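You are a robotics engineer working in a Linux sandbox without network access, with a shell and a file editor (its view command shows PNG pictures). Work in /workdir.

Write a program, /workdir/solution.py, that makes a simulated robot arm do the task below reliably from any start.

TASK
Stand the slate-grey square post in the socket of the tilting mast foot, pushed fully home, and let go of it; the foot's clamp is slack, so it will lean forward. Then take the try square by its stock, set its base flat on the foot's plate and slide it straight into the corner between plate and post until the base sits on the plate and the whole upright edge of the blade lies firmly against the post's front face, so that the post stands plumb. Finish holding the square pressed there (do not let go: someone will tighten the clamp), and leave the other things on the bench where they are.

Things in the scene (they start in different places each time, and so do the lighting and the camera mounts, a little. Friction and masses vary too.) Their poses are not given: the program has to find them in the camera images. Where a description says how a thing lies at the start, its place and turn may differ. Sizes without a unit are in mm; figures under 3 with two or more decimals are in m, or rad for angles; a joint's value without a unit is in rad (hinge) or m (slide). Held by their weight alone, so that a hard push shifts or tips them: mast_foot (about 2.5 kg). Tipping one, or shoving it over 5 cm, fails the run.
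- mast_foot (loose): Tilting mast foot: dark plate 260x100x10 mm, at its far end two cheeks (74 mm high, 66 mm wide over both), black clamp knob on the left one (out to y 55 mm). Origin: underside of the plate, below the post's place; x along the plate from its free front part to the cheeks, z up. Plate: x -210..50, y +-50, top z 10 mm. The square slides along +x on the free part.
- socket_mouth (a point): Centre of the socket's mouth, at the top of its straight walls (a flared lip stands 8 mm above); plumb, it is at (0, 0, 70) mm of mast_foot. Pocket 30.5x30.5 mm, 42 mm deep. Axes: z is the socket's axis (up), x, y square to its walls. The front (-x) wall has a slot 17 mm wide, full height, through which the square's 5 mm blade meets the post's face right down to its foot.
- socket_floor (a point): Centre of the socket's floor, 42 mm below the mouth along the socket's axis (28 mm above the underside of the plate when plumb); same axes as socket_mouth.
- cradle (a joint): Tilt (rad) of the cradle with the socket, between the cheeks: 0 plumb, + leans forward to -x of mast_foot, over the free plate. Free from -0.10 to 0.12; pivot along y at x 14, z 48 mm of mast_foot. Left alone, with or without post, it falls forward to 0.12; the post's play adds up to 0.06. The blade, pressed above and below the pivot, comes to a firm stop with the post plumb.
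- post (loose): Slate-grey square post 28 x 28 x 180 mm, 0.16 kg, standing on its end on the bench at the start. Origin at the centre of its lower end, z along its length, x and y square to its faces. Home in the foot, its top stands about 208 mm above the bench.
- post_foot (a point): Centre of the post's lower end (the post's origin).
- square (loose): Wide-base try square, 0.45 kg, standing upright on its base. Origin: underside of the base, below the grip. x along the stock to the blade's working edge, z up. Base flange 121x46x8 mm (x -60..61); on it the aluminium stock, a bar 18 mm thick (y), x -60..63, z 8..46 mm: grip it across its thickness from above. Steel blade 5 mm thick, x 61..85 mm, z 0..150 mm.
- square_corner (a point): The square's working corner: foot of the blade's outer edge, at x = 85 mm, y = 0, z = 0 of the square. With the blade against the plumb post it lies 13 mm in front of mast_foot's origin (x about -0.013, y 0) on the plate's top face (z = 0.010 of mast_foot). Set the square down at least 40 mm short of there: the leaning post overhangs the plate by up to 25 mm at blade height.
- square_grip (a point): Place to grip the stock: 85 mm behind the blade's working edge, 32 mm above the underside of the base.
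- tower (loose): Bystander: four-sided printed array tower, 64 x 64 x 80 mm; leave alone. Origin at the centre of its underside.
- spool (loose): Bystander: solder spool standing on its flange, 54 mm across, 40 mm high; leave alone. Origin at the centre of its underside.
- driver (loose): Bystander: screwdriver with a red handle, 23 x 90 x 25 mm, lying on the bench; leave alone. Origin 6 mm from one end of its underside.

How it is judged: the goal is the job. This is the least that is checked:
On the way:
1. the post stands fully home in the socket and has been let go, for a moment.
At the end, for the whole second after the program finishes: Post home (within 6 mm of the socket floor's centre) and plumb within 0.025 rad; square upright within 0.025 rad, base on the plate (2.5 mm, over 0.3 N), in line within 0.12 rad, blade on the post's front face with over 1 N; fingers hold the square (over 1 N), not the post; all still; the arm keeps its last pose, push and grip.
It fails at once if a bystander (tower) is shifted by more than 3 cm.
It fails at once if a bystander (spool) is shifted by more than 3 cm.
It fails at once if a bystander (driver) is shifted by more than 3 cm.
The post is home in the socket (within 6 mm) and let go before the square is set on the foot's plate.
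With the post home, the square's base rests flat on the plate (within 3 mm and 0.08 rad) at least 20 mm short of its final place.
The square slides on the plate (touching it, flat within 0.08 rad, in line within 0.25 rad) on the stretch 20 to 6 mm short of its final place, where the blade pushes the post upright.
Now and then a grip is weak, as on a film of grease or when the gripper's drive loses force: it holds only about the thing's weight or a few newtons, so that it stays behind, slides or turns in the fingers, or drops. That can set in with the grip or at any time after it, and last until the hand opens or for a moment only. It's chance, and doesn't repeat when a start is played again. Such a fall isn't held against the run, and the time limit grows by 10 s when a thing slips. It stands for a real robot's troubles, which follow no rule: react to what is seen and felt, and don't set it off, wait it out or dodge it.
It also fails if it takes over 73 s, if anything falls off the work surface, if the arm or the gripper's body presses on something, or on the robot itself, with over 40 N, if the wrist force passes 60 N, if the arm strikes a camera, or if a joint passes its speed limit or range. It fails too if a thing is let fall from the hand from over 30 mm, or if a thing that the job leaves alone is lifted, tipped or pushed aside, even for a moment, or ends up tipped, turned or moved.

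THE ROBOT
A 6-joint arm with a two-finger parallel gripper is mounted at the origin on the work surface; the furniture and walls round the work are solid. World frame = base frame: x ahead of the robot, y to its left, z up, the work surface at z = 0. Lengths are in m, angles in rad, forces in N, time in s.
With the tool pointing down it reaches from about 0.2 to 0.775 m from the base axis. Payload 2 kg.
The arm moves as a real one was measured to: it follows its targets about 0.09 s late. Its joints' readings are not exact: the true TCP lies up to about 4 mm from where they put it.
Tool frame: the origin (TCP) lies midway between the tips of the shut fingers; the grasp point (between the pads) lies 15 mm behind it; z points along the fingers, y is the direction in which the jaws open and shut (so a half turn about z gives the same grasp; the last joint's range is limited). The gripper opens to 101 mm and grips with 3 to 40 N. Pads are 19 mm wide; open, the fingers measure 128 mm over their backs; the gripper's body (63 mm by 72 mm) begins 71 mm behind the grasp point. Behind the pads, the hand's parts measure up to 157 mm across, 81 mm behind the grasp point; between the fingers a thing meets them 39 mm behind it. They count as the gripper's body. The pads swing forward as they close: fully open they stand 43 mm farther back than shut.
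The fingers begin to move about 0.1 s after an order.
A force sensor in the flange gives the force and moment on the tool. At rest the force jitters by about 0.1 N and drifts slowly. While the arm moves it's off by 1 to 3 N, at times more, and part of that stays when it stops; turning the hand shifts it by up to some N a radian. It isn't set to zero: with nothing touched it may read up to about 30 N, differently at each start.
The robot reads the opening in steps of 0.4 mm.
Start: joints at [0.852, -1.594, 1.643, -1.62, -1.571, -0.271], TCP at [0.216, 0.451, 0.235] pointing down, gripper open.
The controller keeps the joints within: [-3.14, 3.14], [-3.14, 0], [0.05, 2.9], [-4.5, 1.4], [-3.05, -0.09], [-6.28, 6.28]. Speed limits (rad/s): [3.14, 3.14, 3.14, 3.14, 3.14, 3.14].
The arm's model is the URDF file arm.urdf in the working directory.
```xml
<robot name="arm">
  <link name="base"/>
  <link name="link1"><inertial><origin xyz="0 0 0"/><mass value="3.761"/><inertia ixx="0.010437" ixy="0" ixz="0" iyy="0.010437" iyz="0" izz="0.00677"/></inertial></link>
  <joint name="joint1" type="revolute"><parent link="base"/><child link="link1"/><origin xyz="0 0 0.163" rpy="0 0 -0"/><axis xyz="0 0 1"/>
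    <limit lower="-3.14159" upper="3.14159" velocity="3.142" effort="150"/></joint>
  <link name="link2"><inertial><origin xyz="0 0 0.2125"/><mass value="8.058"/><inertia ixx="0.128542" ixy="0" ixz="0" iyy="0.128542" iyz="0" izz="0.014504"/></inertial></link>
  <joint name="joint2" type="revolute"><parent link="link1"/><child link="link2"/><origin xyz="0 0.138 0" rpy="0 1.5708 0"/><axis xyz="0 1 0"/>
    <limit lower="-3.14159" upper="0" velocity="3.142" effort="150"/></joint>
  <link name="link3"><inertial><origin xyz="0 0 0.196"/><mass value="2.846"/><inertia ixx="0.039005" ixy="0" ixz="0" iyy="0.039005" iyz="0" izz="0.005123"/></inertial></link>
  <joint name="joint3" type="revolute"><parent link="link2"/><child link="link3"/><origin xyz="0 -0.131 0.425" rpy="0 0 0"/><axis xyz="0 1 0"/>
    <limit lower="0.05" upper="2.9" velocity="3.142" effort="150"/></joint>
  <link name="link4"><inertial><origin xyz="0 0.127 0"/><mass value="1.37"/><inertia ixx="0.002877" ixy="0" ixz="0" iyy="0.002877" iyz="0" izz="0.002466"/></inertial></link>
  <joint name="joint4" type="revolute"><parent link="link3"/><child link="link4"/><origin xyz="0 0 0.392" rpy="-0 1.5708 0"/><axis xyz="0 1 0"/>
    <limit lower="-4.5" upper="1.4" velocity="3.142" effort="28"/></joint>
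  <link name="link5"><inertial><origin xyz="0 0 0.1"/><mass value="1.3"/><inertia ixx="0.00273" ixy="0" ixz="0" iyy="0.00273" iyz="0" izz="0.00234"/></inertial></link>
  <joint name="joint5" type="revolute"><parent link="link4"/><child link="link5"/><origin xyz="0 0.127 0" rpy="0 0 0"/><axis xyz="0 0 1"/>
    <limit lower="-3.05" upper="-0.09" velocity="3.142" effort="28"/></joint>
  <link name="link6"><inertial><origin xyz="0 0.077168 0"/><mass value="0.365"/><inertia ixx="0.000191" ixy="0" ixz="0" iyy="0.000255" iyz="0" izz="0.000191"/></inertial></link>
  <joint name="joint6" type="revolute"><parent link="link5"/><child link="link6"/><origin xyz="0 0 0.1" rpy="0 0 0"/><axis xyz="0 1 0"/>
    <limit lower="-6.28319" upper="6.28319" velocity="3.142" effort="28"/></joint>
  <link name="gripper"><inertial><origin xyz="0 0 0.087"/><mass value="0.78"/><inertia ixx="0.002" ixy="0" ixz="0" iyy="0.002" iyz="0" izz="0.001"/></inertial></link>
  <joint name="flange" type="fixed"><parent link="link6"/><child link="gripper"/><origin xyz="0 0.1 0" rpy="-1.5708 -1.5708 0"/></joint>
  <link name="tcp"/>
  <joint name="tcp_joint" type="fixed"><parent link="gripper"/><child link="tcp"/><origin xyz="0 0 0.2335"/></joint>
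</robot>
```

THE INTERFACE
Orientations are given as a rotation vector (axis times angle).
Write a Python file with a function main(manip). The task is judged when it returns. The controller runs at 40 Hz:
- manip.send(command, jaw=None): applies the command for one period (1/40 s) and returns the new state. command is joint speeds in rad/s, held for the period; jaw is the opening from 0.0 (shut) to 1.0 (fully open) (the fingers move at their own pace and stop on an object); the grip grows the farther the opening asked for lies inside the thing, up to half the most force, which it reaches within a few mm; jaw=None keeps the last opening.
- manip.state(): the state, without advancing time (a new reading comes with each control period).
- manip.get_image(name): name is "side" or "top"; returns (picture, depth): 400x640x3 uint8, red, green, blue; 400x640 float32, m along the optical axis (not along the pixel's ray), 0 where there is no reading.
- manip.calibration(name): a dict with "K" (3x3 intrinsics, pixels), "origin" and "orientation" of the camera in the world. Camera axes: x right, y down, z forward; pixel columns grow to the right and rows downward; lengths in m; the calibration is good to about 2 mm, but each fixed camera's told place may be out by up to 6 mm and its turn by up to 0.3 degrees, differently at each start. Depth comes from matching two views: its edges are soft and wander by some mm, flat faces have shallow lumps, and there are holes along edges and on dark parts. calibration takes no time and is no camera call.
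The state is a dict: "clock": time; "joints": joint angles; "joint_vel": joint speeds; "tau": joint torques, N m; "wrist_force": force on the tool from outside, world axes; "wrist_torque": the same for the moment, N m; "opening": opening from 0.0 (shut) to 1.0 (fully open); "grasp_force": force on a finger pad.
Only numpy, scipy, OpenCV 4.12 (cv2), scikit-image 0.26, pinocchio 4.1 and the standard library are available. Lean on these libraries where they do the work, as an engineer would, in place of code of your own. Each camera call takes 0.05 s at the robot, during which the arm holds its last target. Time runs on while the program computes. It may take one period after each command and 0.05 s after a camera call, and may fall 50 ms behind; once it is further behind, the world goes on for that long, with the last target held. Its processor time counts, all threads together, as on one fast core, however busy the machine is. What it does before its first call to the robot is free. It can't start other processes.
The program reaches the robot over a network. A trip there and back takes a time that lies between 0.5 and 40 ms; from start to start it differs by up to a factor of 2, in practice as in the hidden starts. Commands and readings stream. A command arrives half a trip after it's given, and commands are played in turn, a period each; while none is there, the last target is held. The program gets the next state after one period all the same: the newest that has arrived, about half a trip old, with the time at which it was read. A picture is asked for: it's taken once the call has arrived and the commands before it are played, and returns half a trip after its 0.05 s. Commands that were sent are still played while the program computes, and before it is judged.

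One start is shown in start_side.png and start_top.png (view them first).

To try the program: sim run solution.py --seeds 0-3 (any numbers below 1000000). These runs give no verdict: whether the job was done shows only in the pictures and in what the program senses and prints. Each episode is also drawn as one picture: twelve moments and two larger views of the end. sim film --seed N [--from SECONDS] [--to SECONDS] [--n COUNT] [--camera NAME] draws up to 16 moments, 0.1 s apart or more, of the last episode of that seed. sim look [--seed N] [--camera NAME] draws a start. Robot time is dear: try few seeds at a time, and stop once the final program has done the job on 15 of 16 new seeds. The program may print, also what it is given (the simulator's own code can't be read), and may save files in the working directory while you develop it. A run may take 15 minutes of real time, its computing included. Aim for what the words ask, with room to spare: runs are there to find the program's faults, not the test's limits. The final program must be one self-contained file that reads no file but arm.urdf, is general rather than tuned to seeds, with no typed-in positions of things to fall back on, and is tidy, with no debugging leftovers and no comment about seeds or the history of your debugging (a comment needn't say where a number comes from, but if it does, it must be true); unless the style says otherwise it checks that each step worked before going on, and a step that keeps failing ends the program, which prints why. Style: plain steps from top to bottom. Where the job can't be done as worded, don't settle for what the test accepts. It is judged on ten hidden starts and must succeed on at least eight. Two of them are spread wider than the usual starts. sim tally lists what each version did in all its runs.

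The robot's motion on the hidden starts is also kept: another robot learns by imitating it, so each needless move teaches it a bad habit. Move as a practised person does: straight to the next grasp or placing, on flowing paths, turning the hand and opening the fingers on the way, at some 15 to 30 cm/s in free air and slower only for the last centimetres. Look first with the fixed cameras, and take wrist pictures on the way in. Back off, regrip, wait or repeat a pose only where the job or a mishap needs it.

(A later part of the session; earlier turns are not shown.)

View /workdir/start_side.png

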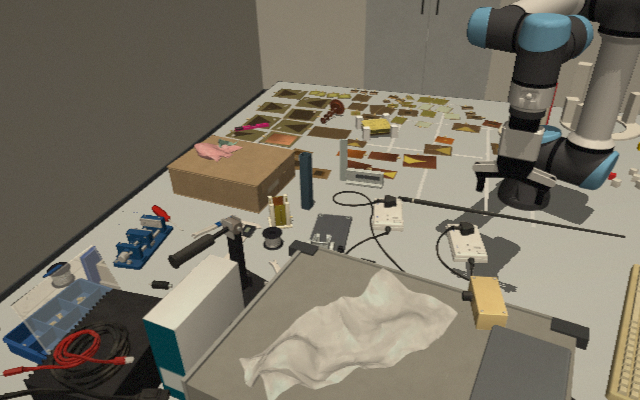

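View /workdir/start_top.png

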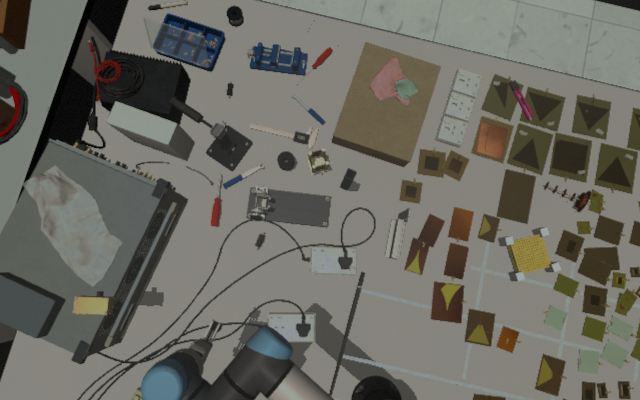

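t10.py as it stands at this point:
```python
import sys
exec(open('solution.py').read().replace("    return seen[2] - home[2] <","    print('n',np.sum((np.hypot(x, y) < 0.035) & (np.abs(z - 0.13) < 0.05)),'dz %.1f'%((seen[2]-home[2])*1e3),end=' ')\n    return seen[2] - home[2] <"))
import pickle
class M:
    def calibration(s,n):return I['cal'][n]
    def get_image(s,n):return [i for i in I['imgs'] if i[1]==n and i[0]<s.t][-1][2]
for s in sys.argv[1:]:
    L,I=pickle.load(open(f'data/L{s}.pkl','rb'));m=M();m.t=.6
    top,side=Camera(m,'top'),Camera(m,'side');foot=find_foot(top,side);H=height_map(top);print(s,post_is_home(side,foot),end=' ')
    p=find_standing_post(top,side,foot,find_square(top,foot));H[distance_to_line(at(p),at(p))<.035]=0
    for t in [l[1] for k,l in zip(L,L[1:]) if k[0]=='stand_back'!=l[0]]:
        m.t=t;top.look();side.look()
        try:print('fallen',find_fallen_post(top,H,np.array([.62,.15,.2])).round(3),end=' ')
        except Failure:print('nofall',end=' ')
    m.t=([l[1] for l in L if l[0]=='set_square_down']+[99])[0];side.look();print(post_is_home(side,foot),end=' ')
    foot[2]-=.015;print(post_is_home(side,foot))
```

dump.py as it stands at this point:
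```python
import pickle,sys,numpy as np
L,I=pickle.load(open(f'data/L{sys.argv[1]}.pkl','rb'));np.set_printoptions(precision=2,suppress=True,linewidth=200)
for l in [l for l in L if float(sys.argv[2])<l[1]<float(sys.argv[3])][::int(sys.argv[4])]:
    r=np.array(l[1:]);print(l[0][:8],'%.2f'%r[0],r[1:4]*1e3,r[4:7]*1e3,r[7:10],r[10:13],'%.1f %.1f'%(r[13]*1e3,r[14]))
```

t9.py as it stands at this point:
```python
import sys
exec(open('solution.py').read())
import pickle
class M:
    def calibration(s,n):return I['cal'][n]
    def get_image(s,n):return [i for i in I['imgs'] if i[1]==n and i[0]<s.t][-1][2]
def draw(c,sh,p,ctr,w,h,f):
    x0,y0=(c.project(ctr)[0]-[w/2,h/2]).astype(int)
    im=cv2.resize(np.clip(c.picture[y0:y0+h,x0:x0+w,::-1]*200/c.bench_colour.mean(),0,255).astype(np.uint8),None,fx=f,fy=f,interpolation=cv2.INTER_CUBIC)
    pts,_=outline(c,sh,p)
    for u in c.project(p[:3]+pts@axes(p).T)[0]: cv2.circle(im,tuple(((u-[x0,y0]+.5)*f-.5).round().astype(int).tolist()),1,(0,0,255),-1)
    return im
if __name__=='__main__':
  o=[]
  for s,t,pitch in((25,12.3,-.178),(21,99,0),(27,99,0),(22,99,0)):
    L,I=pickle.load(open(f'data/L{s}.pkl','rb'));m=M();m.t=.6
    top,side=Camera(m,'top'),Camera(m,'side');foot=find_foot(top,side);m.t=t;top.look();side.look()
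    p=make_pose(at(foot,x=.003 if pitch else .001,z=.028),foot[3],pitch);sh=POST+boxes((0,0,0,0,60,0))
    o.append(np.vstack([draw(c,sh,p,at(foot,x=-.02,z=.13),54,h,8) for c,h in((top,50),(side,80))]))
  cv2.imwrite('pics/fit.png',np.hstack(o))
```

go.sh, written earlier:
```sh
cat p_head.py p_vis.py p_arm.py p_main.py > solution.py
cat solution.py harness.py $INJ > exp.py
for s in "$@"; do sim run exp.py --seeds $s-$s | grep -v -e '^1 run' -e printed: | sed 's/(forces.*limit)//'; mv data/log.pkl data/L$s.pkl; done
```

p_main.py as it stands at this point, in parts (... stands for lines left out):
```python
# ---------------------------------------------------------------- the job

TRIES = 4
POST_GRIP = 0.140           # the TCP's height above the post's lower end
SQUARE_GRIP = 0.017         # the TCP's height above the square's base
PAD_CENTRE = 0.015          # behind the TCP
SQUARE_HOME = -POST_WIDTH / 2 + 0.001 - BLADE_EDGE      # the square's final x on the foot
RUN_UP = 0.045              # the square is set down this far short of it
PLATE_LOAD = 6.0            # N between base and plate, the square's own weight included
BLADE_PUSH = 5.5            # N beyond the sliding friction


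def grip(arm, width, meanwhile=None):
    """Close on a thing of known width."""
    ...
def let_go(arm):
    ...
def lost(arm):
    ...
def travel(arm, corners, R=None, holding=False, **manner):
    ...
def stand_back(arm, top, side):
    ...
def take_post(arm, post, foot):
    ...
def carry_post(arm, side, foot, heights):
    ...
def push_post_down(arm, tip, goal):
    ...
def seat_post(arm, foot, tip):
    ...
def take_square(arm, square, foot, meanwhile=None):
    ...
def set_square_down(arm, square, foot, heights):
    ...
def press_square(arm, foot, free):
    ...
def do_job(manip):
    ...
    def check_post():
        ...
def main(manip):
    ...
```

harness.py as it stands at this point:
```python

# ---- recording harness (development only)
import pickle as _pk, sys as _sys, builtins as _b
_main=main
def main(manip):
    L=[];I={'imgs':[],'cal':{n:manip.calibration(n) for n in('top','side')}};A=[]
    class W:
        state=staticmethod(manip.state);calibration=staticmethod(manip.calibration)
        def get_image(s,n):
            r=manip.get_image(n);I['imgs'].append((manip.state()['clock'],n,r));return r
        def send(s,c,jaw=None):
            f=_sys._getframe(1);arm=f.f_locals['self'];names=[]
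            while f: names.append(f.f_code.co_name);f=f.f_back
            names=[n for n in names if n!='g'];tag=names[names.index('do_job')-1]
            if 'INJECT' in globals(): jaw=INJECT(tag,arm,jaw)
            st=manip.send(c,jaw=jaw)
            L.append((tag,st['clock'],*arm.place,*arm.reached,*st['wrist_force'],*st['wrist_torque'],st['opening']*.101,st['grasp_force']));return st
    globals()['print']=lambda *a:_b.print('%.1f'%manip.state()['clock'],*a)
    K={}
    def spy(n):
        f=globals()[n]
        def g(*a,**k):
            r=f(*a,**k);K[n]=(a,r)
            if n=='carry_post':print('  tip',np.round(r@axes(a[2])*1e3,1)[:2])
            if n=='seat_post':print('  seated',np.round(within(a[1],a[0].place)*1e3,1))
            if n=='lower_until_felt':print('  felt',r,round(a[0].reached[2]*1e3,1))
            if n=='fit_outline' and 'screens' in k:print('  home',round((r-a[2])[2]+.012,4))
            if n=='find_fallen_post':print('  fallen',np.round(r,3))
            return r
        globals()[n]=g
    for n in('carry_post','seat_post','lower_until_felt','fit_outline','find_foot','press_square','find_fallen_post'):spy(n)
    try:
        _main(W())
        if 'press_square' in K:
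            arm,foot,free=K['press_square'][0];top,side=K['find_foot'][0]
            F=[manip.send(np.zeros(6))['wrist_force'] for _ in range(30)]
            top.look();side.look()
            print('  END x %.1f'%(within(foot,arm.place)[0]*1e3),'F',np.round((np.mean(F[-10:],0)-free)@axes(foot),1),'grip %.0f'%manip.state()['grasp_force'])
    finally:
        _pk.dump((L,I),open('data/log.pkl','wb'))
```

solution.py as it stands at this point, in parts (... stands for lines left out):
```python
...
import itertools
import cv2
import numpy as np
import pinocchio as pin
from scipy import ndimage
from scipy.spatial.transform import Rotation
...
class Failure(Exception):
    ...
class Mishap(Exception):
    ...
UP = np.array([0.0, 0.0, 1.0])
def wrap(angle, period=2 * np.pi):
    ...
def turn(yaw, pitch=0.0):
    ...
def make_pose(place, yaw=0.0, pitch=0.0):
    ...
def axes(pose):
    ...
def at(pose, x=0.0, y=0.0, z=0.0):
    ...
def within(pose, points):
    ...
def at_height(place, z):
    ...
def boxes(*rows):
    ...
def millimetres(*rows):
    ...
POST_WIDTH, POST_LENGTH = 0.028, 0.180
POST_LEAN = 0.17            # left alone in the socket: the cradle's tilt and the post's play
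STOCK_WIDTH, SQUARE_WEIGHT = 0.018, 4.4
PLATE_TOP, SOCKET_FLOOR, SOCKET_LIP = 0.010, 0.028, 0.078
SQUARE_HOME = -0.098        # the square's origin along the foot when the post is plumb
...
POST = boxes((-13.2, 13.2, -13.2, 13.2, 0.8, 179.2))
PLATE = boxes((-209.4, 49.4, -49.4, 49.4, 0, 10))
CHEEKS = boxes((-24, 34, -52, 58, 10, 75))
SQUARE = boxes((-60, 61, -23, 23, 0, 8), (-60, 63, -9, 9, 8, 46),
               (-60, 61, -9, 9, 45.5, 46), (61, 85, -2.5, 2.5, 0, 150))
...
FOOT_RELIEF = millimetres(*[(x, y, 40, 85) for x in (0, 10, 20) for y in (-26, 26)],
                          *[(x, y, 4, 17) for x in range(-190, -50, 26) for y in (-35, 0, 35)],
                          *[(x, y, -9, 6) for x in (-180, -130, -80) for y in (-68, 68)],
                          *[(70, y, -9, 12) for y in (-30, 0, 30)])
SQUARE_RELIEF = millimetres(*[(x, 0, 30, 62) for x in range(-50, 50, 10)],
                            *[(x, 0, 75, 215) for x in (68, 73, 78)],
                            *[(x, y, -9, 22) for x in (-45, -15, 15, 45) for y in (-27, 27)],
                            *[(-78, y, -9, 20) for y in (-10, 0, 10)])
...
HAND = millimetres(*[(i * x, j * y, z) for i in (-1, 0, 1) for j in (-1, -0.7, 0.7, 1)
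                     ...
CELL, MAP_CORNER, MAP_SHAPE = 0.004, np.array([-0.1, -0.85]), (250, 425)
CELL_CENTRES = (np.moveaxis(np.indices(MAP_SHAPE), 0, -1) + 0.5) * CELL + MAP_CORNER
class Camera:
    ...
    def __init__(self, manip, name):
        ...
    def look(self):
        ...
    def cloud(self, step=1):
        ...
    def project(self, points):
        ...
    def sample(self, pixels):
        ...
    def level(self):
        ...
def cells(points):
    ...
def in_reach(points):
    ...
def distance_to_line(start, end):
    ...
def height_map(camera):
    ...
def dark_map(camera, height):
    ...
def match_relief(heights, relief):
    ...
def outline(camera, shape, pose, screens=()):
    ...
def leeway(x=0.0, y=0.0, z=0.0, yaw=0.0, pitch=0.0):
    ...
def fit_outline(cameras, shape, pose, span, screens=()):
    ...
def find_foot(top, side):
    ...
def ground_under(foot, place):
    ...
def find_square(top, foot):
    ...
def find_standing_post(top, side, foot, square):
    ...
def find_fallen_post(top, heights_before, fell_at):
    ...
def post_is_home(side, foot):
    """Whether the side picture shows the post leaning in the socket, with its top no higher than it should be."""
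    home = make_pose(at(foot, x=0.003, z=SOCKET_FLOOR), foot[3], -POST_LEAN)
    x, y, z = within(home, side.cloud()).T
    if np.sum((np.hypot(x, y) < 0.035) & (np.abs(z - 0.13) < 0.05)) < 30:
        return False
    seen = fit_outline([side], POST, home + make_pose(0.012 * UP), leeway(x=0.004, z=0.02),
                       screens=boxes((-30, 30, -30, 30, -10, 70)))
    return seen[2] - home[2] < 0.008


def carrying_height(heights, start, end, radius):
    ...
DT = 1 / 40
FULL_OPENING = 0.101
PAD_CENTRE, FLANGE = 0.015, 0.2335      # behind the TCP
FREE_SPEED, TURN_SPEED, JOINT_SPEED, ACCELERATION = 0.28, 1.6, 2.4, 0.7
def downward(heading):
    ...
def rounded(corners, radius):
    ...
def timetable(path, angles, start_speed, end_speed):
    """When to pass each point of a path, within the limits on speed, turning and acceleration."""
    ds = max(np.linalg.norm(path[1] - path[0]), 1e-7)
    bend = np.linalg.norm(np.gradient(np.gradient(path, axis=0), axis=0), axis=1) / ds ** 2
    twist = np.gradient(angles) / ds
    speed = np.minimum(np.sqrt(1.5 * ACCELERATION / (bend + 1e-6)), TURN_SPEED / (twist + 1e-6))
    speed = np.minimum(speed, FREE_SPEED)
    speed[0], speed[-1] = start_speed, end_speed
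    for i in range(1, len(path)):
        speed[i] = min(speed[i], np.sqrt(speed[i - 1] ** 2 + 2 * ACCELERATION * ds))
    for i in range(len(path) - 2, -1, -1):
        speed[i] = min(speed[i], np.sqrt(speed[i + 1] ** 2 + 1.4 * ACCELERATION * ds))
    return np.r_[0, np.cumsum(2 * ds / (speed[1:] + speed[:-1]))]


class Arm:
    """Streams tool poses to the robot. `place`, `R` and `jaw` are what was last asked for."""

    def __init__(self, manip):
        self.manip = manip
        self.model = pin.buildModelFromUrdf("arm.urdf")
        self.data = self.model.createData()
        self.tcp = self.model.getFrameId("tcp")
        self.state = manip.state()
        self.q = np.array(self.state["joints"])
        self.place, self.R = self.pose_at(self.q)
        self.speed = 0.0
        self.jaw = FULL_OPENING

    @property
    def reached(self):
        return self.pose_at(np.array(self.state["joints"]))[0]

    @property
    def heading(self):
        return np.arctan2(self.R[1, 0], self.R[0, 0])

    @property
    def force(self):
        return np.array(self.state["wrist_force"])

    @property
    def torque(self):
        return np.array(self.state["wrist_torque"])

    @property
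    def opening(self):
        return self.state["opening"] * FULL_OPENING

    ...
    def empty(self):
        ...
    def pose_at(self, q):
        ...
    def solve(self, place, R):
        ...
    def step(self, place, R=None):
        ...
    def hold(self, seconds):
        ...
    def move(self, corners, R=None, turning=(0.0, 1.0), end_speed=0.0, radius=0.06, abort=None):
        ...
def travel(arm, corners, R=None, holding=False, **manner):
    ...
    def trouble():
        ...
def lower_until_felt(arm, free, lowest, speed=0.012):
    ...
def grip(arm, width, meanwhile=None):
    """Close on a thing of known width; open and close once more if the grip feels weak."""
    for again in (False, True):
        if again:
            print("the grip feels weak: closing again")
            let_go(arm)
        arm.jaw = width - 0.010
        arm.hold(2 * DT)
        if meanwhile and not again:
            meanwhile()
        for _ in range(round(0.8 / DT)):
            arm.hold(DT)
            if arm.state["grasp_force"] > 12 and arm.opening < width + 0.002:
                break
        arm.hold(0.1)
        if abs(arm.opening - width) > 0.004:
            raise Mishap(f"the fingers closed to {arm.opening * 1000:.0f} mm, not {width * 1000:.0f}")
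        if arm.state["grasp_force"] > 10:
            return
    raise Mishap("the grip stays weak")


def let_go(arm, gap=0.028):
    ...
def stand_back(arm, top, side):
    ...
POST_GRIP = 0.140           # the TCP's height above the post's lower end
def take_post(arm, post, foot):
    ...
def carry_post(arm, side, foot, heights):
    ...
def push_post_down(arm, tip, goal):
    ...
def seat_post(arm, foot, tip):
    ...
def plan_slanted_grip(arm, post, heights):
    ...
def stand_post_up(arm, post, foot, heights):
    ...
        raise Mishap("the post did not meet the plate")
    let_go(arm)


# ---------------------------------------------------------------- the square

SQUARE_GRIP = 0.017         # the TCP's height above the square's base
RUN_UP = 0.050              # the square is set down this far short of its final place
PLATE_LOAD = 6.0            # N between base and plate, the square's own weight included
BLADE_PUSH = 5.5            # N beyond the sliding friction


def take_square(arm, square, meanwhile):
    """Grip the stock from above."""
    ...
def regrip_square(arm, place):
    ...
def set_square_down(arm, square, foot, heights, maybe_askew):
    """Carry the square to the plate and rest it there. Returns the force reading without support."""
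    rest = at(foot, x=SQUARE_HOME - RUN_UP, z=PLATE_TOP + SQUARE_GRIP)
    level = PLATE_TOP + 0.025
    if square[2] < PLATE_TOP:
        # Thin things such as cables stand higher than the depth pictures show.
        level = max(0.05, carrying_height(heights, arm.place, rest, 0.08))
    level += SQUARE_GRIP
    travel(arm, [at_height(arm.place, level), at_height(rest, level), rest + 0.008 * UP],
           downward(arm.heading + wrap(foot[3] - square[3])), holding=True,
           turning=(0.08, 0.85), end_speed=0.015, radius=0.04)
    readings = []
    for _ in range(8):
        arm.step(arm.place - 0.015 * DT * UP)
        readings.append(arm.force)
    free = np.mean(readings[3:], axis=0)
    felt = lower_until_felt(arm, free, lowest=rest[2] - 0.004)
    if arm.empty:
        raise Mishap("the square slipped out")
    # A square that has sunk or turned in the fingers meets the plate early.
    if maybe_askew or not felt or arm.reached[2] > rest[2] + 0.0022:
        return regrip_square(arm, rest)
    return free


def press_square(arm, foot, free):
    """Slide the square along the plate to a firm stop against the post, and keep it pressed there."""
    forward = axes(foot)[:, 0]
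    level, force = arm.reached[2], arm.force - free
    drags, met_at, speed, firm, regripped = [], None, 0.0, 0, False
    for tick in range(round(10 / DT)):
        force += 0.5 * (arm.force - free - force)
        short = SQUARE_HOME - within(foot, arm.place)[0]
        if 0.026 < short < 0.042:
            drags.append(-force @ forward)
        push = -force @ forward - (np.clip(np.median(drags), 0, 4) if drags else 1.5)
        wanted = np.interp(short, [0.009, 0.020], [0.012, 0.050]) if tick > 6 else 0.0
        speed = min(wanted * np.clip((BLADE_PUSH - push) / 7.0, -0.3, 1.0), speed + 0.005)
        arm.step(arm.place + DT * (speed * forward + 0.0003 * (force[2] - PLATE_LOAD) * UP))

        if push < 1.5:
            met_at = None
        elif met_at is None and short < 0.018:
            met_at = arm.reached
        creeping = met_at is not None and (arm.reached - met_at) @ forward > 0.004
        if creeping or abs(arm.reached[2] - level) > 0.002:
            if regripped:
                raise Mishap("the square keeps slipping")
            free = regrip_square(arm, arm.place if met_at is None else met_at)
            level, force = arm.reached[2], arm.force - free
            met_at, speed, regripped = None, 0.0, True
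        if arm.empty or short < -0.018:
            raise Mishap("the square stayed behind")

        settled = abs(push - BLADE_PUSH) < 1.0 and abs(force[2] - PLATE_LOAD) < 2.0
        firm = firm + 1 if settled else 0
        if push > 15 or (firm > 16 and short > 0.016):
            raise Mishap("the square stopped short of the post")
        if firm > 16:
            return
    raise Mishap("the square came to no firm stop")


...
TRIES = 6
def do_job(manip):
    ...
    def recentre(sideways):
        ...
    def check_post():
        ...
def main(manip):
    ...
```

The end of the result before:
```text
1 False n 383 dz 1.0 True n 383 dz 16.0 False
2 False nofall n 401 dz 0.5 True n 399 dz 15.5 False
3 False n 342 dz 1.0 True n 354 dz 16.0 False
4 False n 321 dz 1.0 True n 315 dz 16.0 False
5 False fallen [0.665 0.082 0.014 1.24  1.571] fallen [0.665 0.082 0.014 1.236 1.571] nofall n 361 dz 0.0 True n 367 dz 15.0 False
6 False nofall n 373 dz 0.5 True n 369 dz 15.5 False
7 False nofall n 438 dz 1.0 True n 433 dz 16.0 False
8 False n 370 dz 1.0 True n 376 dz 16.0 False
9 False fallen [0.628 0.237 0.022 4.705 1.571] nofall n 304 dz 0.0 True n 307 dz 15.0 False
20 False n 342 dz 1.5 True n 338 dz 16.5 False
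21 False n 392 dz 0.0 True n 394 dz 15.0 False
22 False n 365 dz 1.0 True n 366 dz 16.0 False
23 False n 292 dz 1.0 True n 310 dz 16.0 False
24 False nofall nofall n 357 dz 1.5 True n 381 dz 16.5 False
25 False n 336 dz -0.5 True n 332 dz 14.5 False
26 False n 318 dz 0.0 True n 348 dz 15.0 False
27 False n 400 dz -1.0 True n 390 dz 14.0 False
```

```bash
cd /workdir; python - <<'E'
s=open('solution.py').read()
s=s.replace('''    if np.sum((np.hypot(x, y) < 0.035) & (np.abs(z - 0.13) < 0.05)) < 30:
''','''    back_face = (np.abs(x - POST_WIDTH / 2) < 0.016) & (np.abs(y) < 0.02) & (np.abs(z - 0.12) < 0.05)
    if back_face.sum() < 60:
''').replace('"""Whether the side picture shows the post leaning in the socket, with its top no higher than it should be."""','"""Whether the post is seen leaning in the socket, with its top no higher than it should be."""')
open('solution.py','w').write(s)
E
sed -i 's/np.sum((np.hypot(x, y) < 0.035) & (np.abs(z - 0.13) < 0.05))/back_face.sum(),np.median(x[back_face]).round(3)/' t10.py; python t10.py 1 2 3 4 6 7 8 20 21 22 23 24 25 26 27 | sed 's/True.*//'; bash go.sh 25 30 31 32 33 34 35 36 37 | grep -v drawn
```

```text
1 False n 321 0.007 dz 1.0 
2 False nofall n 309 0.007 dz 0.5 
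3 False n 274 0.006 dz 1.0 
4 False n 269 0.01 dz 1.0 
6 False nofall n 279 0.008 dz 0.5 
7 False nofall n 359 0.009 dz 1.0 
8 False n 299 0.009 dz 1.0 
20 False n 297 0.011 dz 1.5 
21 False n 323 0.009 dz 0.0 
22 False n 278 0.009 dz 1.0 
23 False n 238 0.007 dz 1.0 
24 False nofall nofall n 311 0.01 dz 1.5 
25 False n 263 0.008 dz -0.5 
26 False n 263 0.008 dz 0.0 
27 False n 319 0.01 dz -1.0 
seed 25: ran (21.04 s, 0.48 s of it while the program computed)
  peaks : {'wrist_N': 12.27, 'joint_speed': 0.51}
    6.2   tip [0.6 2.7]
    9.1   seated [-6.000e-01 -1.000e-01  1.668e+02]
    12.1   home -0.0005
    15.1   felt True 32.6
    15.1 the square is not held true: gripping it anew
    18.9 done: holding the square against the plumb post
    19.7   END x -103.3 F [-7.3 -0.6  6. ] grip 19
seed 30: ran (20.68 s, 0.57 s of it while the program computed)
  peaks : {'wrist_N': 8.29, 'joint_speed': 0.39}
    6.3   tip [-0.5  1.5]
    9.2   seated [  0.3  -0.2 167. ]
    12.3   home 0.0005
    15.4   felt True 28.0
    18.5 done: holding the square against the plumb post
    19.4   END x -98.6 F [-7.2  0.5  6.1] grip 18
seed 31: ran (21.5 s, 0.54 s of it while the program computed)
  peaks : {'wrist_N': 8.67, 'joint_speed': 0.66}
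    6.4   tip [-0.2  1.2]
    9.3   seated [ 1.500e+00 -1.000e-01  1.672e+02]
    12.5   home 0.001
    15.3   felt True 28.0
    19.4 done: holding the square against the plumb post
    20.2   END x -90.4 F [-6.7  0.6  6.1] grip 20
seed 32: ran (20.07 s, 0.54 s of it while the program computed)
  peaks : {'wrist_N': 9.05, 'joint_speed': 0.65}
    6.5   tip [-0.2  1.2]
    9.4   seated [  0.8   0.3 167.1]
    12.4   home 0.001
    15.5   felt True 27.7
    17.9 done: holding the square against the plumb post
    18.8   END x -105.5 F [-7.8  0.2  6.2] grip 20
seed 33: ran (20.49 s, 0.53 s of it while the program computed)
  peaks : {'wrist_N': 9.06, 'joint_speed': 0.6}
    5.9   tip [-0.   0.9]
    8.8   seated [ -0.4  -0.4 166.8]
    11.9   home 0.0005
    15.1   felt True 27.8
    18.3 done: holding the square against the plumb post
    19.2   END x -99.7 F [-7.2  0.4  6.1] grip 20
seed 34: ran (21.3 s, 0.52 s of it while the program computed)
  peaks : {'wrist_N': 8.33, 'joint_speed': 0.64}
    6.3   tip [3.  5.1]
    9.2   seated [-3.000e+00  1.000e-01  1.673e+02]
    12.3   home 0.0005
    15.2   felt True 28.2
    19.1 done: holding the square against the plumb post
    20.0   END x -92.2 F [-6.9  0.2  6.1] grip 19
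seed 35: ran (20.39 s, 0.53 s of it while the program computed)
  peaks : {'wrist_N': 7.88, 'joint_speed': 0.65}
    6.1   tip [-0.7  2.4]
    9.0   seated [1.500e+00 1.000e-01 1.676e+02]
    12.0   home -0.0025
    15.0   felt True 28.2
    18.2 done: holding the square against the plumb post
    19.1   END x -97.2 F [-7.5 -0.3  6. ] grip 19
seed 36: ran (20.61 s, 0.53 s of it while the program computed)
  peaks : {'wrist_N': 9.24, 'joint_speed': 0.59}
    6.2   tip [0.2 2.7]
    9.1   seated [ -0.2  -0.2 166.7]
    12.2   home 0.0
    15.5   felt True 27.6
    18.4 done: holding the square against the plumb post
    19.3   END x -101.5 F [-7.2  0.5  6.2] grip 20
seed 37: ran (20.62 s, 0.56 s of it while the program computed)
  peaks : {'wrist_N': 8.46, 'joint_speed': 0.55}
    6.4   tip [-0.5 -1.8]
    9.1   seated [  1.   -0.9 168.9]
    12.2   home 0.001
    15.5   felt True 28.0
    18.5 done: holding the square against the plumb post
    19.3   END x -99.1 F [-7.   0.2  6.1] grip 20
```

```bash
cd /workdir; python dump.py 25 12.3 16.3 4; python dump.py 26 12.3 15.3 4; cat > t11.py <<'E'
from t9 import *
import t9
o=[]
for s in(25,26,2,31):
    L,t9.I=pickle.load(open(f'data/L{s}.pkl','rb'));m=M();m.t=.6
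    top,side=Camera(m,'top'),Camera(m,'side');foot=find_foot(top,side);print(foot)
    o.append(draw(top,SQUARE,make_pose(at(foot,x=-.148,z=.01),foot[3]),at(foot,x=-.19),90,70,5))
cv2.imwrite('pics/fit.png',np.hstack(o))
E
python t11.py
```

View /workdir/pics/fit.png

```text
take_squ 12.32 [508.66 -79.67  17.  ] [508.65 -79.67  16.99] [ 0.64 -4.04 -0.06] [ 0.1   0.02 -0.05] 29.9 0.0
take_squ 12.42 [508.66 -79.67  17.  ] [508.61 -79.77  17.01] [-1.75 -1.27 16.95] [ 1.04  1.15 -0.2 ] 17.7 17.4
take_squ 12.52 [508.66 -79.67  17.  ] [508.83 -79.79  17.21] [ 0.76 -4.66  3.29] [ 0.02  0.1  -0.02] 17.7 19.7
set_squa 12.62 [508.66 -79.67  20.51] [508.67 -79.71  17.32] [ 1.14 -4.61 -5.36] [ 0.12  0.03 -0.06] 17.7 18.8
set_squa 12.72 [508.66 -79.67  30.98] [508.06 -79.42  20.24] [ 1.25 -4.22 -5.78] [ 0.14  0.06 -0.07] 17.7 18.8
set_squa 12.82 [508.82 -79.21  47.18] [508.02 -79.41  30.19] [ 1.91 -4.44 -5.47] [ 0.12  0.08 -0.06] 17.7 18.8
set_squa 12.92 [511.34 -72.12  59.36] [508.63 -78.66  45.46] [-0.21 -6.23 -4.26] [-0.13  0.13 -0.07] 17.7 18.8
set_squa 13.02 [517.15 -55.82  65.95] [511.31 -72.    58.02] [ 0.2  -6.55 -4.41] [-0.18  0.19 -0.07] 17.7 18.9
set_squa 13.12 [523.25 -38.69  67.  ] [516.81 -56.83  64.95] [ 0.93 -4.1  -4.54] [ 0.16  0.04 -0.06] 17.7 18.9
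set_squa 13.22 [528.25 -24.65  67.  ] [522.67 -39.88  66.55] [ 1.92 -3.31 -4.39] [ 0.22  0.07 -0.04] 17.7 18.9
set_squa 13.32 [532.7  -12.16  67.  ] [527.62 -25.49  66.62] [ 1.56 -3.58 -4.16] [ 0.17  0.06 -0.03] 17.7 18.9
set_squa 13.42 [536.85  -0.51  67.  ] [532.09 -12.85  66.59] [ 1.51 -4.57 -3.83] [ 0.12  0.08 -0.01] 17.7 18.8
set_squa 13.52 [540.84  10.68  67.  ] [536.27  -1.14  66.59] [ 1.44 -4.52 -4.48] [ 0.11  0.08 -0.01] 17.7 18.8
set_squa 13.62 [544.75  21.65  67.  ] [540.34  10.08  66.65] [ 2.   -3.17 -3.68] [0.17 0.3  0.07] 17.3 25.2
set_squa 13.72 [548.65  32.62  67.  ] [544.12  21.06  66.53] [ 0.69 -3.86 -5.85] [-0.02  0.24  0.  ] 17.3 24.9
set_squa 13.82 [552.64  43.81  67.  ] [548.08  32.02  66.57] [ 1.41 -3.55 -4.41] [0.03 0.06 0.03] 17.3 24.9
set_squa 13.92 [556.79  55.46  67.  ] [552.07  43.19  66.56] [ 0.94 -4.64 -4.66] [0.06 0.06 0.03] 17.3 24.9
set_squa 14.02 [561.24  67.97  67.  ] [556.24  54.82  66.58] [ 1.15 -4.74 -5.55] [0.01 0.06 0.03] 17.3 24.9
set_squa 14.12 [566.25  82.02  67.  ] [560.68  67.31  66.57] [ 1.4  -3.09 -5.08] [-0.04  0.06  0.02] 17.3 24.9
set_squa 14.22 [572.43  99.39  67.  ] [565.7   81.32  66.58] [ 2.36 -3.82 -4.07] [-0.08  0.07  0.04] 17.3 24.9
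set_squa 14.32 [580.28 121.42  67.  ] [571.92  98.63  66.58] [ 1.75 -3.4  -3.86] [-0.11  0.1   0.05] 17.3 24.9
set_squa 14.42 [586.93 140.09  65.43] [579.52 119.78  66.52] [ 0.83 -3.05 -3.52] [ 0.13 -0.02  0.05] 17.3 24.9
set_squa 14.52 [591.62 153.24  60.24] [586.24 138.64  64.97] [ 1.13 -2.9  -2.81] [ 0.22 -0.04  0.05] 17.3 24.9
set_squa 14.62 [593.27 157.87  50.74] [590.98 152.01  59.96] [ 1.94 -1.67 -3.57] [ 0.33 -0.08  0.04] 17.3 24.9
set_squa 14.72 [593.27 157.87  40.71] [592.76 157.39  50.73] [ 1.52 -2.79 -4.65] [ 0.09 -0.02  0.02] 17.3 24.9
set_squa 14.82 [593.27 157.87  35.63] [592.75 157.9   41.04] [ 1.82 -2.13 -5.88] [-0.01  0.04  0.03] 17.3 24.9
set_squa 14.92 [593.27 157.87  33.88] [593.   157.85  35.84] [ 1.01 -3.6   1.29] [0.06 0.15 0.07] 17.3 25.7
set_squa 15.02 [593.27 157.87  32.38] [593.22 157.83  33.96] [ 1.76 -3.53  1.72] [0.06 0.13 0.06] 17.3 25.7
set_squa 15.12 [593.27 157.87  31.4 ] [593.32 157.82  32.57] [-0.61 -3.22 10.66] [0.21 0.64 0.08] 17.3 26.9
set_squa 15.22 [593.27 157.87  31.4 ] [593.81 157.94  32.42] [ 1.26 -2.38  0.29] [0.08 0.09 0.04] 19.5 0.0
set_squa 15.32 [593.27 157.87  31.4 ] [593.28 157.87  31.52] [ 1.5  -2.28  0.8 ] [0.06 0.05 0.04] 31.7 0.0
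set_squa 15.42 [593.27 157.87  28.37] [593.32 157.88  31.28] [ 1.74 -2.72  1.51] [0.06 0.05 0.02] 44.2 0.0
set_squa 15.52 [593.27 157.87  27.  ] [593.34 157.87  28.79] [ 1.92 -2.93  0.67] [0.07 0.04 0.04] 45.4 0.0
set_squa 15.62 [593.27 157.87  27.  ] [593.18 157.86  27.09] [ 1.33 -2.96  0.77] [0.08 0.05 0.04] 45.4 0.0
set_squa 15.72 [593.27 157.87  27.  ] [593.25 157.87  26.99] [ 1.28 -2.33  1.02] [0.07 0.05 0.03] 45.4 0.0
set_squa 15.82 [593.27 157.87  27.  ] [593.26 157.88  27.  ] [ 1.57 -2.42  0.74] [0.07 0.03 0.04] 43.1 0.0
set_squa 15.92 [593.27 157.87  27.  ] [593.28 157.87  27.03] [ 1.39 -2.7   0.83] [0.06 0.05 0.03] 30.6 0.0
set_squa 16.02 [593.27 157.87  27.  ] [593.26 157.88  27.  ] [ 8.35 -2.84  3.58] [-0.03 -1.87  0.03] 18.1 2.0
set_squa 16.12 [593.27 157.87  27.  ] [593.47 157.87  27.21] [ 1.53 -2.03  2.25] [ 0.06 -0.17  0.02] 17.7 19.4
press_sq 16.22 [593.27 157.87  27.  ] [593.48 157.87  27.21] [ 1.84 -2.17  2.41] [ 0.06 -0.18  0.02] 17.7 19.4
take_squ 12.31 [442.37 -55.78  17.  ] [442.59 -55.93  17.21] [ 2.05 -1.22  1.6 ] [-0.16  0.13 -0.04] 17.7 19.7
set_squa 12.41 [442.37 -55.78  17.96] [442.57 -55.93  17.22] [ 3.49 -1.63 -3.44] [-0.23 -0.21 -0.07] 17.7 19.1
set_squa 12.51 [442.37 -55.78  24.81] [441.96 -55.62  18.02] [ 2.52 -1.3  -8.32] [-0.04  0.14 -0.06] 17.7 18.5
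set_squa 12.61 [442.37 -55.78  38.68] [441.72 -55.51  24.34] [ 1.91 -1.18 -8.41] [-0.05  0.14 -0.05] 17.7 18.5
set_squa 12.71 [444.24 -53.42  53.83] [441.86 -55.44  37.55] [ 0.7  -2.25 -7.12] [-0.18  0.25 -0.06] 17.7 18.5
set_squa 12.81 [451.83 -43.87  63.32] [444.3  -53.08  52.26] [ 0.62 -1.77 -6.77] [-0.32  0.32 -0.09] 17.7 18.5
set_squa 12.91 [465.16 -27.09  66.95] [451.71 -44.01  62.12] [ 0.74 -2.06 -7.24] [-0.31  0.3  -0.1 ] 17.7 18.6
set_squa 13.01 [478.08 -10.83  67.  ] [464.33 -28.29  66.31] [ 1.89 -1.21 -6.76] [-0.04  0.08 -0.08] 17.7 18.6
set_squa 13.11 [489.01   2.93  67.  ] [476.95 -11.99  66.72] [ 2.53 -1.23 -6.7 ] [-0.03  0.05 -0.09] 17.7 18.6
set_squa 13.21 [499.02  15.53  67.  ] [487.96   2.06  66.64] [ 2.33 -0.06 -6.6 ] [-0.07  0.06 -0.08] 17.7 18.6
set_squa 13.31 [508.61  27.61  67.  ] [498.06  14.78  66.62] [ 1.33 -0.61 -8.41] [-0.14  0.07 -0.07] 17.7 18.6
set_squa 13.41 [518.13  39.58  67.  ] [507.69  26.91  66.61] [ 1.64 -1.9  -7.05] [-0.16  0.05 -0.08] 17.7 18.6
set_squa 13.51 [527.86  51.83  67.  ] [517.23  38.89  66.61] [ 0.68 -0.72 -6.74] [-0.18  0.03 -0.06] 17.7 18.6
set_squa 13.61 [538.2   64.85  67.  ] [526.97  51.13  66.6 ] [ 1.33 -2.05 -7.54] [-0.21  0.02 -0.03] 17.7 18.6
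set_squa 13.71 [549.83  79.49  67.  ] [537.32  64.13  66.6 ] [ 1.18 -2.28 -8.08] [-0.25  0.02 -0.03] 17.7 18.6
set_squa 13.81 [564.42  97.86  67.  ] [548.99  78.75  66.61] [ 0.44 -3.31 -6.96] [-0.34  0.08 -0.02] 17.7 18.6
set_squa 13.91 [579.72 117.12  66.99] [563.38  96.73  66.65] [ 1.34 -1.73 -8.81] [-0.18 -0.09 -0.01] 17.7 18.6
set_squa 14.01 [591.95 132.51  65.38] [578.48 115.66  66.64] [-0.27 -0.49 -6.87] [ 0.09 -0.12 -0.  ] 17.3 25.0
set_squa 14.11 [600.54 143.32  60.17] [590.8  131.29  64.89] [ 1.19 -1.05 -6.69] [ 0.12 -0.2  -0.01] 17.3 25.0
set_squa 14.21 [603.53 147.09  50.64] [599.51 142.28  59.83] [ 2.11 -0.53 -6.55] [ 0.04 -0.26 -0.03] 17.3 25.0
set_squa 14.31 [603.53 147.09  40.67] [602.83 146.68  50.58] [ 1.85 -0.63 -7.97] [-0.11 -0.13 -0.02] 17.3 25.0
set_squa 14.41 [603.53 147.09  35.63] [602.99 147.09  40.93] [ 1.73 -1.5  -7.22] [-0.16 -0.08 -0.02] 17.3 25.0
set_squa 14.51 [603.53 147.09  33.88] [602.99 147.07  35.5 ] [ 0.31 -2.6  -4.14] [-0.04  0.07  0.  ] 17.3 25.4
set_squa 14.61 [603.53 147.09  32.38] [603.37 147.09  33.8 ] [ 1.03 -2.85 -1.91] [-0.03  0.02  0.01] 17.3 25.7
set_squa 14.71 [603.53 147.09  31.1 ] [603.52 147.06  32.45] [-0.82 -2.57  5.05] [-0.02  0.49  0.03] 17.3 26.7
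set_squa 14.81 [603.53 147.09  31.1 ] [604.02 147.14  32.06] [-1.41 -2.49  9.27] [0.06 0.6  0.03] 17.3 27.2
set_squa 14.91 [603.53 147.09  31.1 ] [603.58 147.09  31.29] [ 1.7  -2.11 -2.56] [-0.12 -0.05 -0.02] 28.8 0.0
set_squa 15.01 [603.53 147.09  29.28] [603.51 147.08  31.08] [ 1.26 -2.59 -2.03] [-0.12 -0.03 -0.02] 41.3 0.0
set_squa 15.11 [603.53 147.09  27.  ] [603.63 147.09  29.39] [ 1.58 -1.77 -2.92] [-0.1  -0.07 -0.01] 45.4 0.0
set_squa 15.21 [603.53 147.09  27.  ] [603.43 147.08  27.22] [ 1.32 -1.79 -2.46] [-0.13 -0.06 -0.02] 45.4 0.0
[0.59623354 0.30587014 0.         1.532      0.        ]
[0.60374708 0.29221602 0.         1.527      0.        ]
[0.60236698 0.2958963  0.         1.26       0.        ]
[0.60629708 0.33764102 0.         1.428      0.        ]
```

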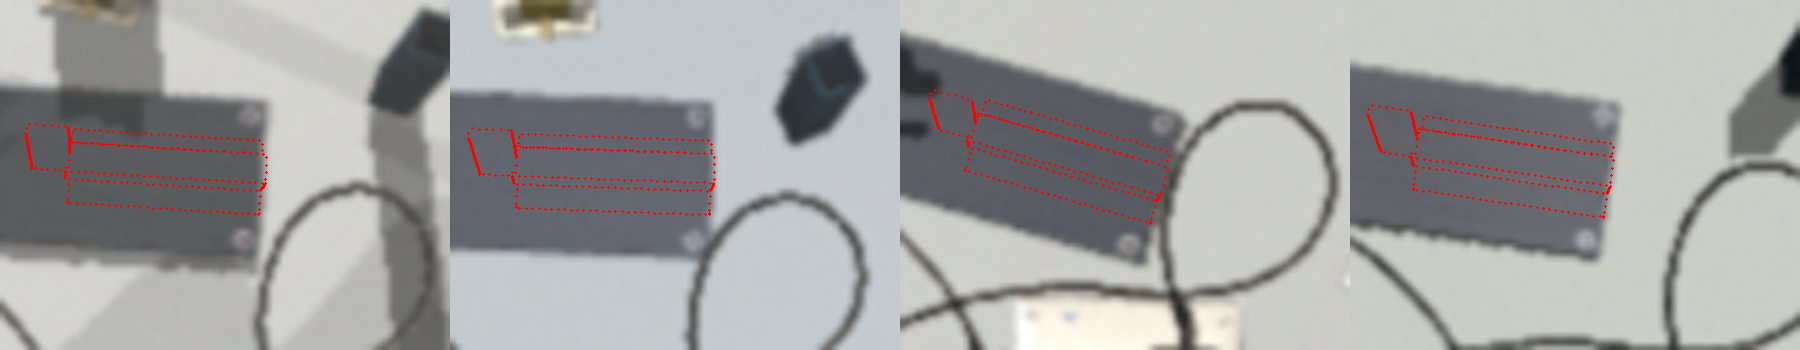

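```bash
cd /workdir; python - <<'E'
import pickle,numpy as np
for s in (20,21,22,23,24,25,26,27,30,31,32,33,34,35,36,37):
    L,I=pickle.load(open(f'data/L{s}.pkl','rb'));o=[]
    for tag in('carry_post','seat_post','set_square_down','press_square'):
        g=[l[-1] for l in L if l[0]==tag];o.append('%s %.1f..%.1f'%(tag[:6],min(g),max(g)))
    print(s,*o)
    if s in(25,26):print(np.round([l[-1] for l in L if l[0]=='set_square_down'][30:75],0))
    if s==24:print(np.round([l[-1] for l in L if l[0]=='set_square_down'][:25],0),np.round([l[-1] for l in L if l[0]=='carry_post'][:25],0))
E
```

```text
20 carry_ 18.7..19.1 seat_p 18.7..19.8 set_sq 19.0..20.2 press_ 19.8..20.4
21 carry_ 18.1..18.2 seat_p 17.7..18.7 set_sq 18.7..19.7 press_ 19.5..20.0
22 carry_ 17.9..18.0 seat_p 17.6..18.9 set_sq 18.7..19.7 press_ 19.4..19.9
23 carry_ 18.2..18.3 seat_p 16.3..18.3 set_sq 17.8..18.8 press_ 18.7..19.2
24 carry_ 0.0..20.6 seat_p 16.4..18.3 set_sq 0.0..20.6 press_ 20.0..20.4
[21. 20. 20. 20. 19. 18. 18. 18. 18. 18. 18. 18. 18. 18. 18.  0.  0.  0.
  0.  0.  0. 20. 20. 19. 19.] [19. 19. 18. 21. 16. 13. 12. 12. 11. 11. 10.  9. 10. 10. 10. 10.  8.  0.
  0.  0.  0.  0.  0. 19. 19.]
25 carry_ 17.4..17.9 seat_p 16.1..17.5 set_sq 0.0..27.3 press_ 19.3..19.5
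[19. 19. 19. 19. 19. 19. 19. 19. 19. 19. 19. 18. 18. 25. 25. 25. 25. 25.
 25. 25. 25. 25. 25. 25. 25. 25. 25. 25. 25. 25. 25. 25. 25. 25. 25. 25.
 25. 25. 25. 25. 25. 25. 25. 25. 25.]
26 carry_ 18.2..18.4 seat_p 17.6..18.4 set_sq 0.0..27.2 press_ 19.3..19.6
[19. 19. 19. 19. 19. 19. 19. 19. 19. 19. 19. 19. 19. 19. 19. 19. 19. 19.
 19. 19. 19. 19. 19. 19. 19. 19. 19. 19. 19. 19. 19. 19. 19. 18. 25. 25.
 25. 25. 25. 25. 25. 25. 25. 25. 25.]
27 carry_ 17.7..17.8 seat_p 16.8..18.9 set_sq 17.8..18.3 press_ 18.4..18.9
30 carry_ 18.1..18.5 seat_p 17.8..18.8 set_sq 17.3..18.7 press_ 18.5..18.9
31 carry_ 19.2..19.3 seat_p 17.9..19.4 set_sq 19.0..20.2 press_ 19.8..20.1
32 carry_ 18.8..19.3 seat_p 18.8..19.5 set_sq 18.7..20.0 press_ 19.5..20.4
33 carry_ 18.8..18.9 seat_p 17.8..19.6 set_sq 19.2..20.4 press_ 20.0..20.7
34 carry_ 17.3..17.6 seat_p 16.3..18.3 set_sq 18.4..19.6 press_ 19.2..19.6
35 carry_ 18.0..18.2 seat_p 17.0..18.8 set_sq 18.1..19.4 press_ 18.9..19.3
36 carry_ 17.8..18.3 seat_p 16.3..18.4 set_sq 19.0..20.0 press_ 19.6..20.4
37 carry_ 8.1..23.8 seat_p 23.8..25.1 set_sq 18.9..19.7 press_ 19.7..20.0
```

```bash
cd /workdir; python - <<'E'
s=open('solution.py').read()
def rep(a,b):
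    global s
    assert s.count(a)==1,a
    s=s.replace(a,b)
rep("RUN_UP = 0.050 ","RUN_UP = 0.045 ")
rep("if 0.026 < short < 0.042:","if 0.024 < short < 0.039:")
rep("rest, 0.08))","rest, 0.09))")
rep('''    level += SQUARE_GRIP
''','''    level += SQUARE_GRIP
    squeeze = arm.grip_force
''')
rep('''    # A square that has sunk or turned in the fingers meets the plate early.
    if maybe_askew or not felt or arm.reached[2] > rest[2] + 0.0022:
''','''    # A square that has sunk or turned in the fingers meets the plate early, or changes the grip force.
    slipped = arm.reached[2] > rest[2] + 0.0022 or not -5 < arm.grip_force - squeeze < 3
    if slipped or maybe_askew or not felt:
''')
s=s.replace('arm.state["grasp_force"]','arm.grip_force')
rep('''    @property
    def opening''','''    @property
    def grip_force(self):
        return self.state["grasp_force"]

    @property
    def opening''')
open('solution.py','w').write(s)
h=open('harness.py').read().replace("_main=main","_main=main;np.set_printoptions(suppress=True)");open('harness.py','w').write(h)
E
bash go.sh 100 101 102 103 104 105 106 107 | grep -v drawn
```

```text
seed 100: ran (20.79 s, 0.56 s of it while the program computed)
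  peaks : {'wrist_N': 8.53, 'joint_speed': 0.41}
    6.3   tip [-0.6  1.2]
    9.2   seated [  1.5   0.3 167.1]
    12.2   home 0.0005
    15.1   felt True 27.7
    18.6 done: holding the square against the plumb post
    19.5   END x -93.0 F [-7.1  0.   6.2] grip 19
seed 101: ran (19.82 s, 0.52 s of it while the program computed)
  peaks : {'wrist_N': 9.9, 'joint_speed': 0.6}
    5.9   tip [0.7 3.3]
    8.8   seated [ -0.6   0.1 166.9]
    11.9   home 0.0015
    15.2   felt True 27.8
    17.7 done: holding the square against the plumb post
    18.5   END x -104.0 F [-7.1 -0.3  6.3] grip 20
seed 102: ran (21.57 s, 0.53 s of it while the program computed)
  peaks : {'wrist_N': 8.77, 'joint_speed': 0.61}
    6.6   tip [-0.  -0.6]
    9.5   seated [  0.5  -0.7 167.4]
    12.6   home 0.0015
    15.9   felt True 27.9
    19.4 done: holding the square against the plumb post
    20.3   END x -95.6 F [-6.9  0.1  6. ] grip 20
seed 103: ran (20.35 s, 0.54 s of it while the program computed)
  peaks : {'wrist_N': 9.46, 'joint_speed': 0.65}
    6.2   tip [0.9 1.5]
    9.2   seated [ -3.4  -1.8 167. ]
    12.3   home 0.0
    15.3   felt True 28.0
    18.2 done: holding the square against the plumb post
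    19.1   END x -100.9 F [-7.2  0.6  6.2] grip 18
seed 104: ran (20.37 s, 0.53 s of it while the program computed)
  peaks : {'wrist_N': 9.91, 'joint_speed': 0.52}
    6.6   tip [-0.4  3.3]
    9.5   seated [  0.8  -0.9 167. ]
    12.6   home 0.001
    16.0   felt True 27.8
    18.2 done: holding the square against the plumb post
    19.1   END x -105.9 F [-7.5  0.7  6.2] grip 20
seed 105: ran (21.12 s, 0.51 s of it while the program computed)
  peaks : {'wrist_N': 8.97, 'joint_speed': 0.66}
    6.3   tip [0.2 0.3]
    9.2   seated [ -0.8  -0.  167.1]
    12.2   home 0.0015
    14.9   felt True 27.8
    19.0 done: holding the square against the plumb post
    19.8   END x -89.7 F [-7.3  0.9  6.1] grip 19
seed 106: ran (20.92 s, 0.51 s of it while the program computed)
  peaks : {'wrist_N': 8.67, 'joint_speed': 0.66}
    6.4   tip [-1.7  3.3]
    9.3   seated [  3.2   0.3 167.2]
    12.4   home 0.0005
    15.1   felt True 28.0
    18.8 done: holding the square against the plumb post
    19.6   END x -91.0 F [-7.1  0.4  6.2] grip 19
seed 107: ran (26.66 s, 0.78 s of it while the program computed)
  peaks : {'wrist_N': 7.73, 'joint_speed': 0.61}
    6.1   tip [2.1 3.6]
    10.5   seated [ -2.5   0.3 157.7]
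    13.6   home 0.0015
    14.5 the load slipped out: looking again
    21.6   felt True 28.0
    24.5 done: holding the square against the plumb post
    25.4   END x -98.1 F [-6.8  0.1  6.1] grip 20
```

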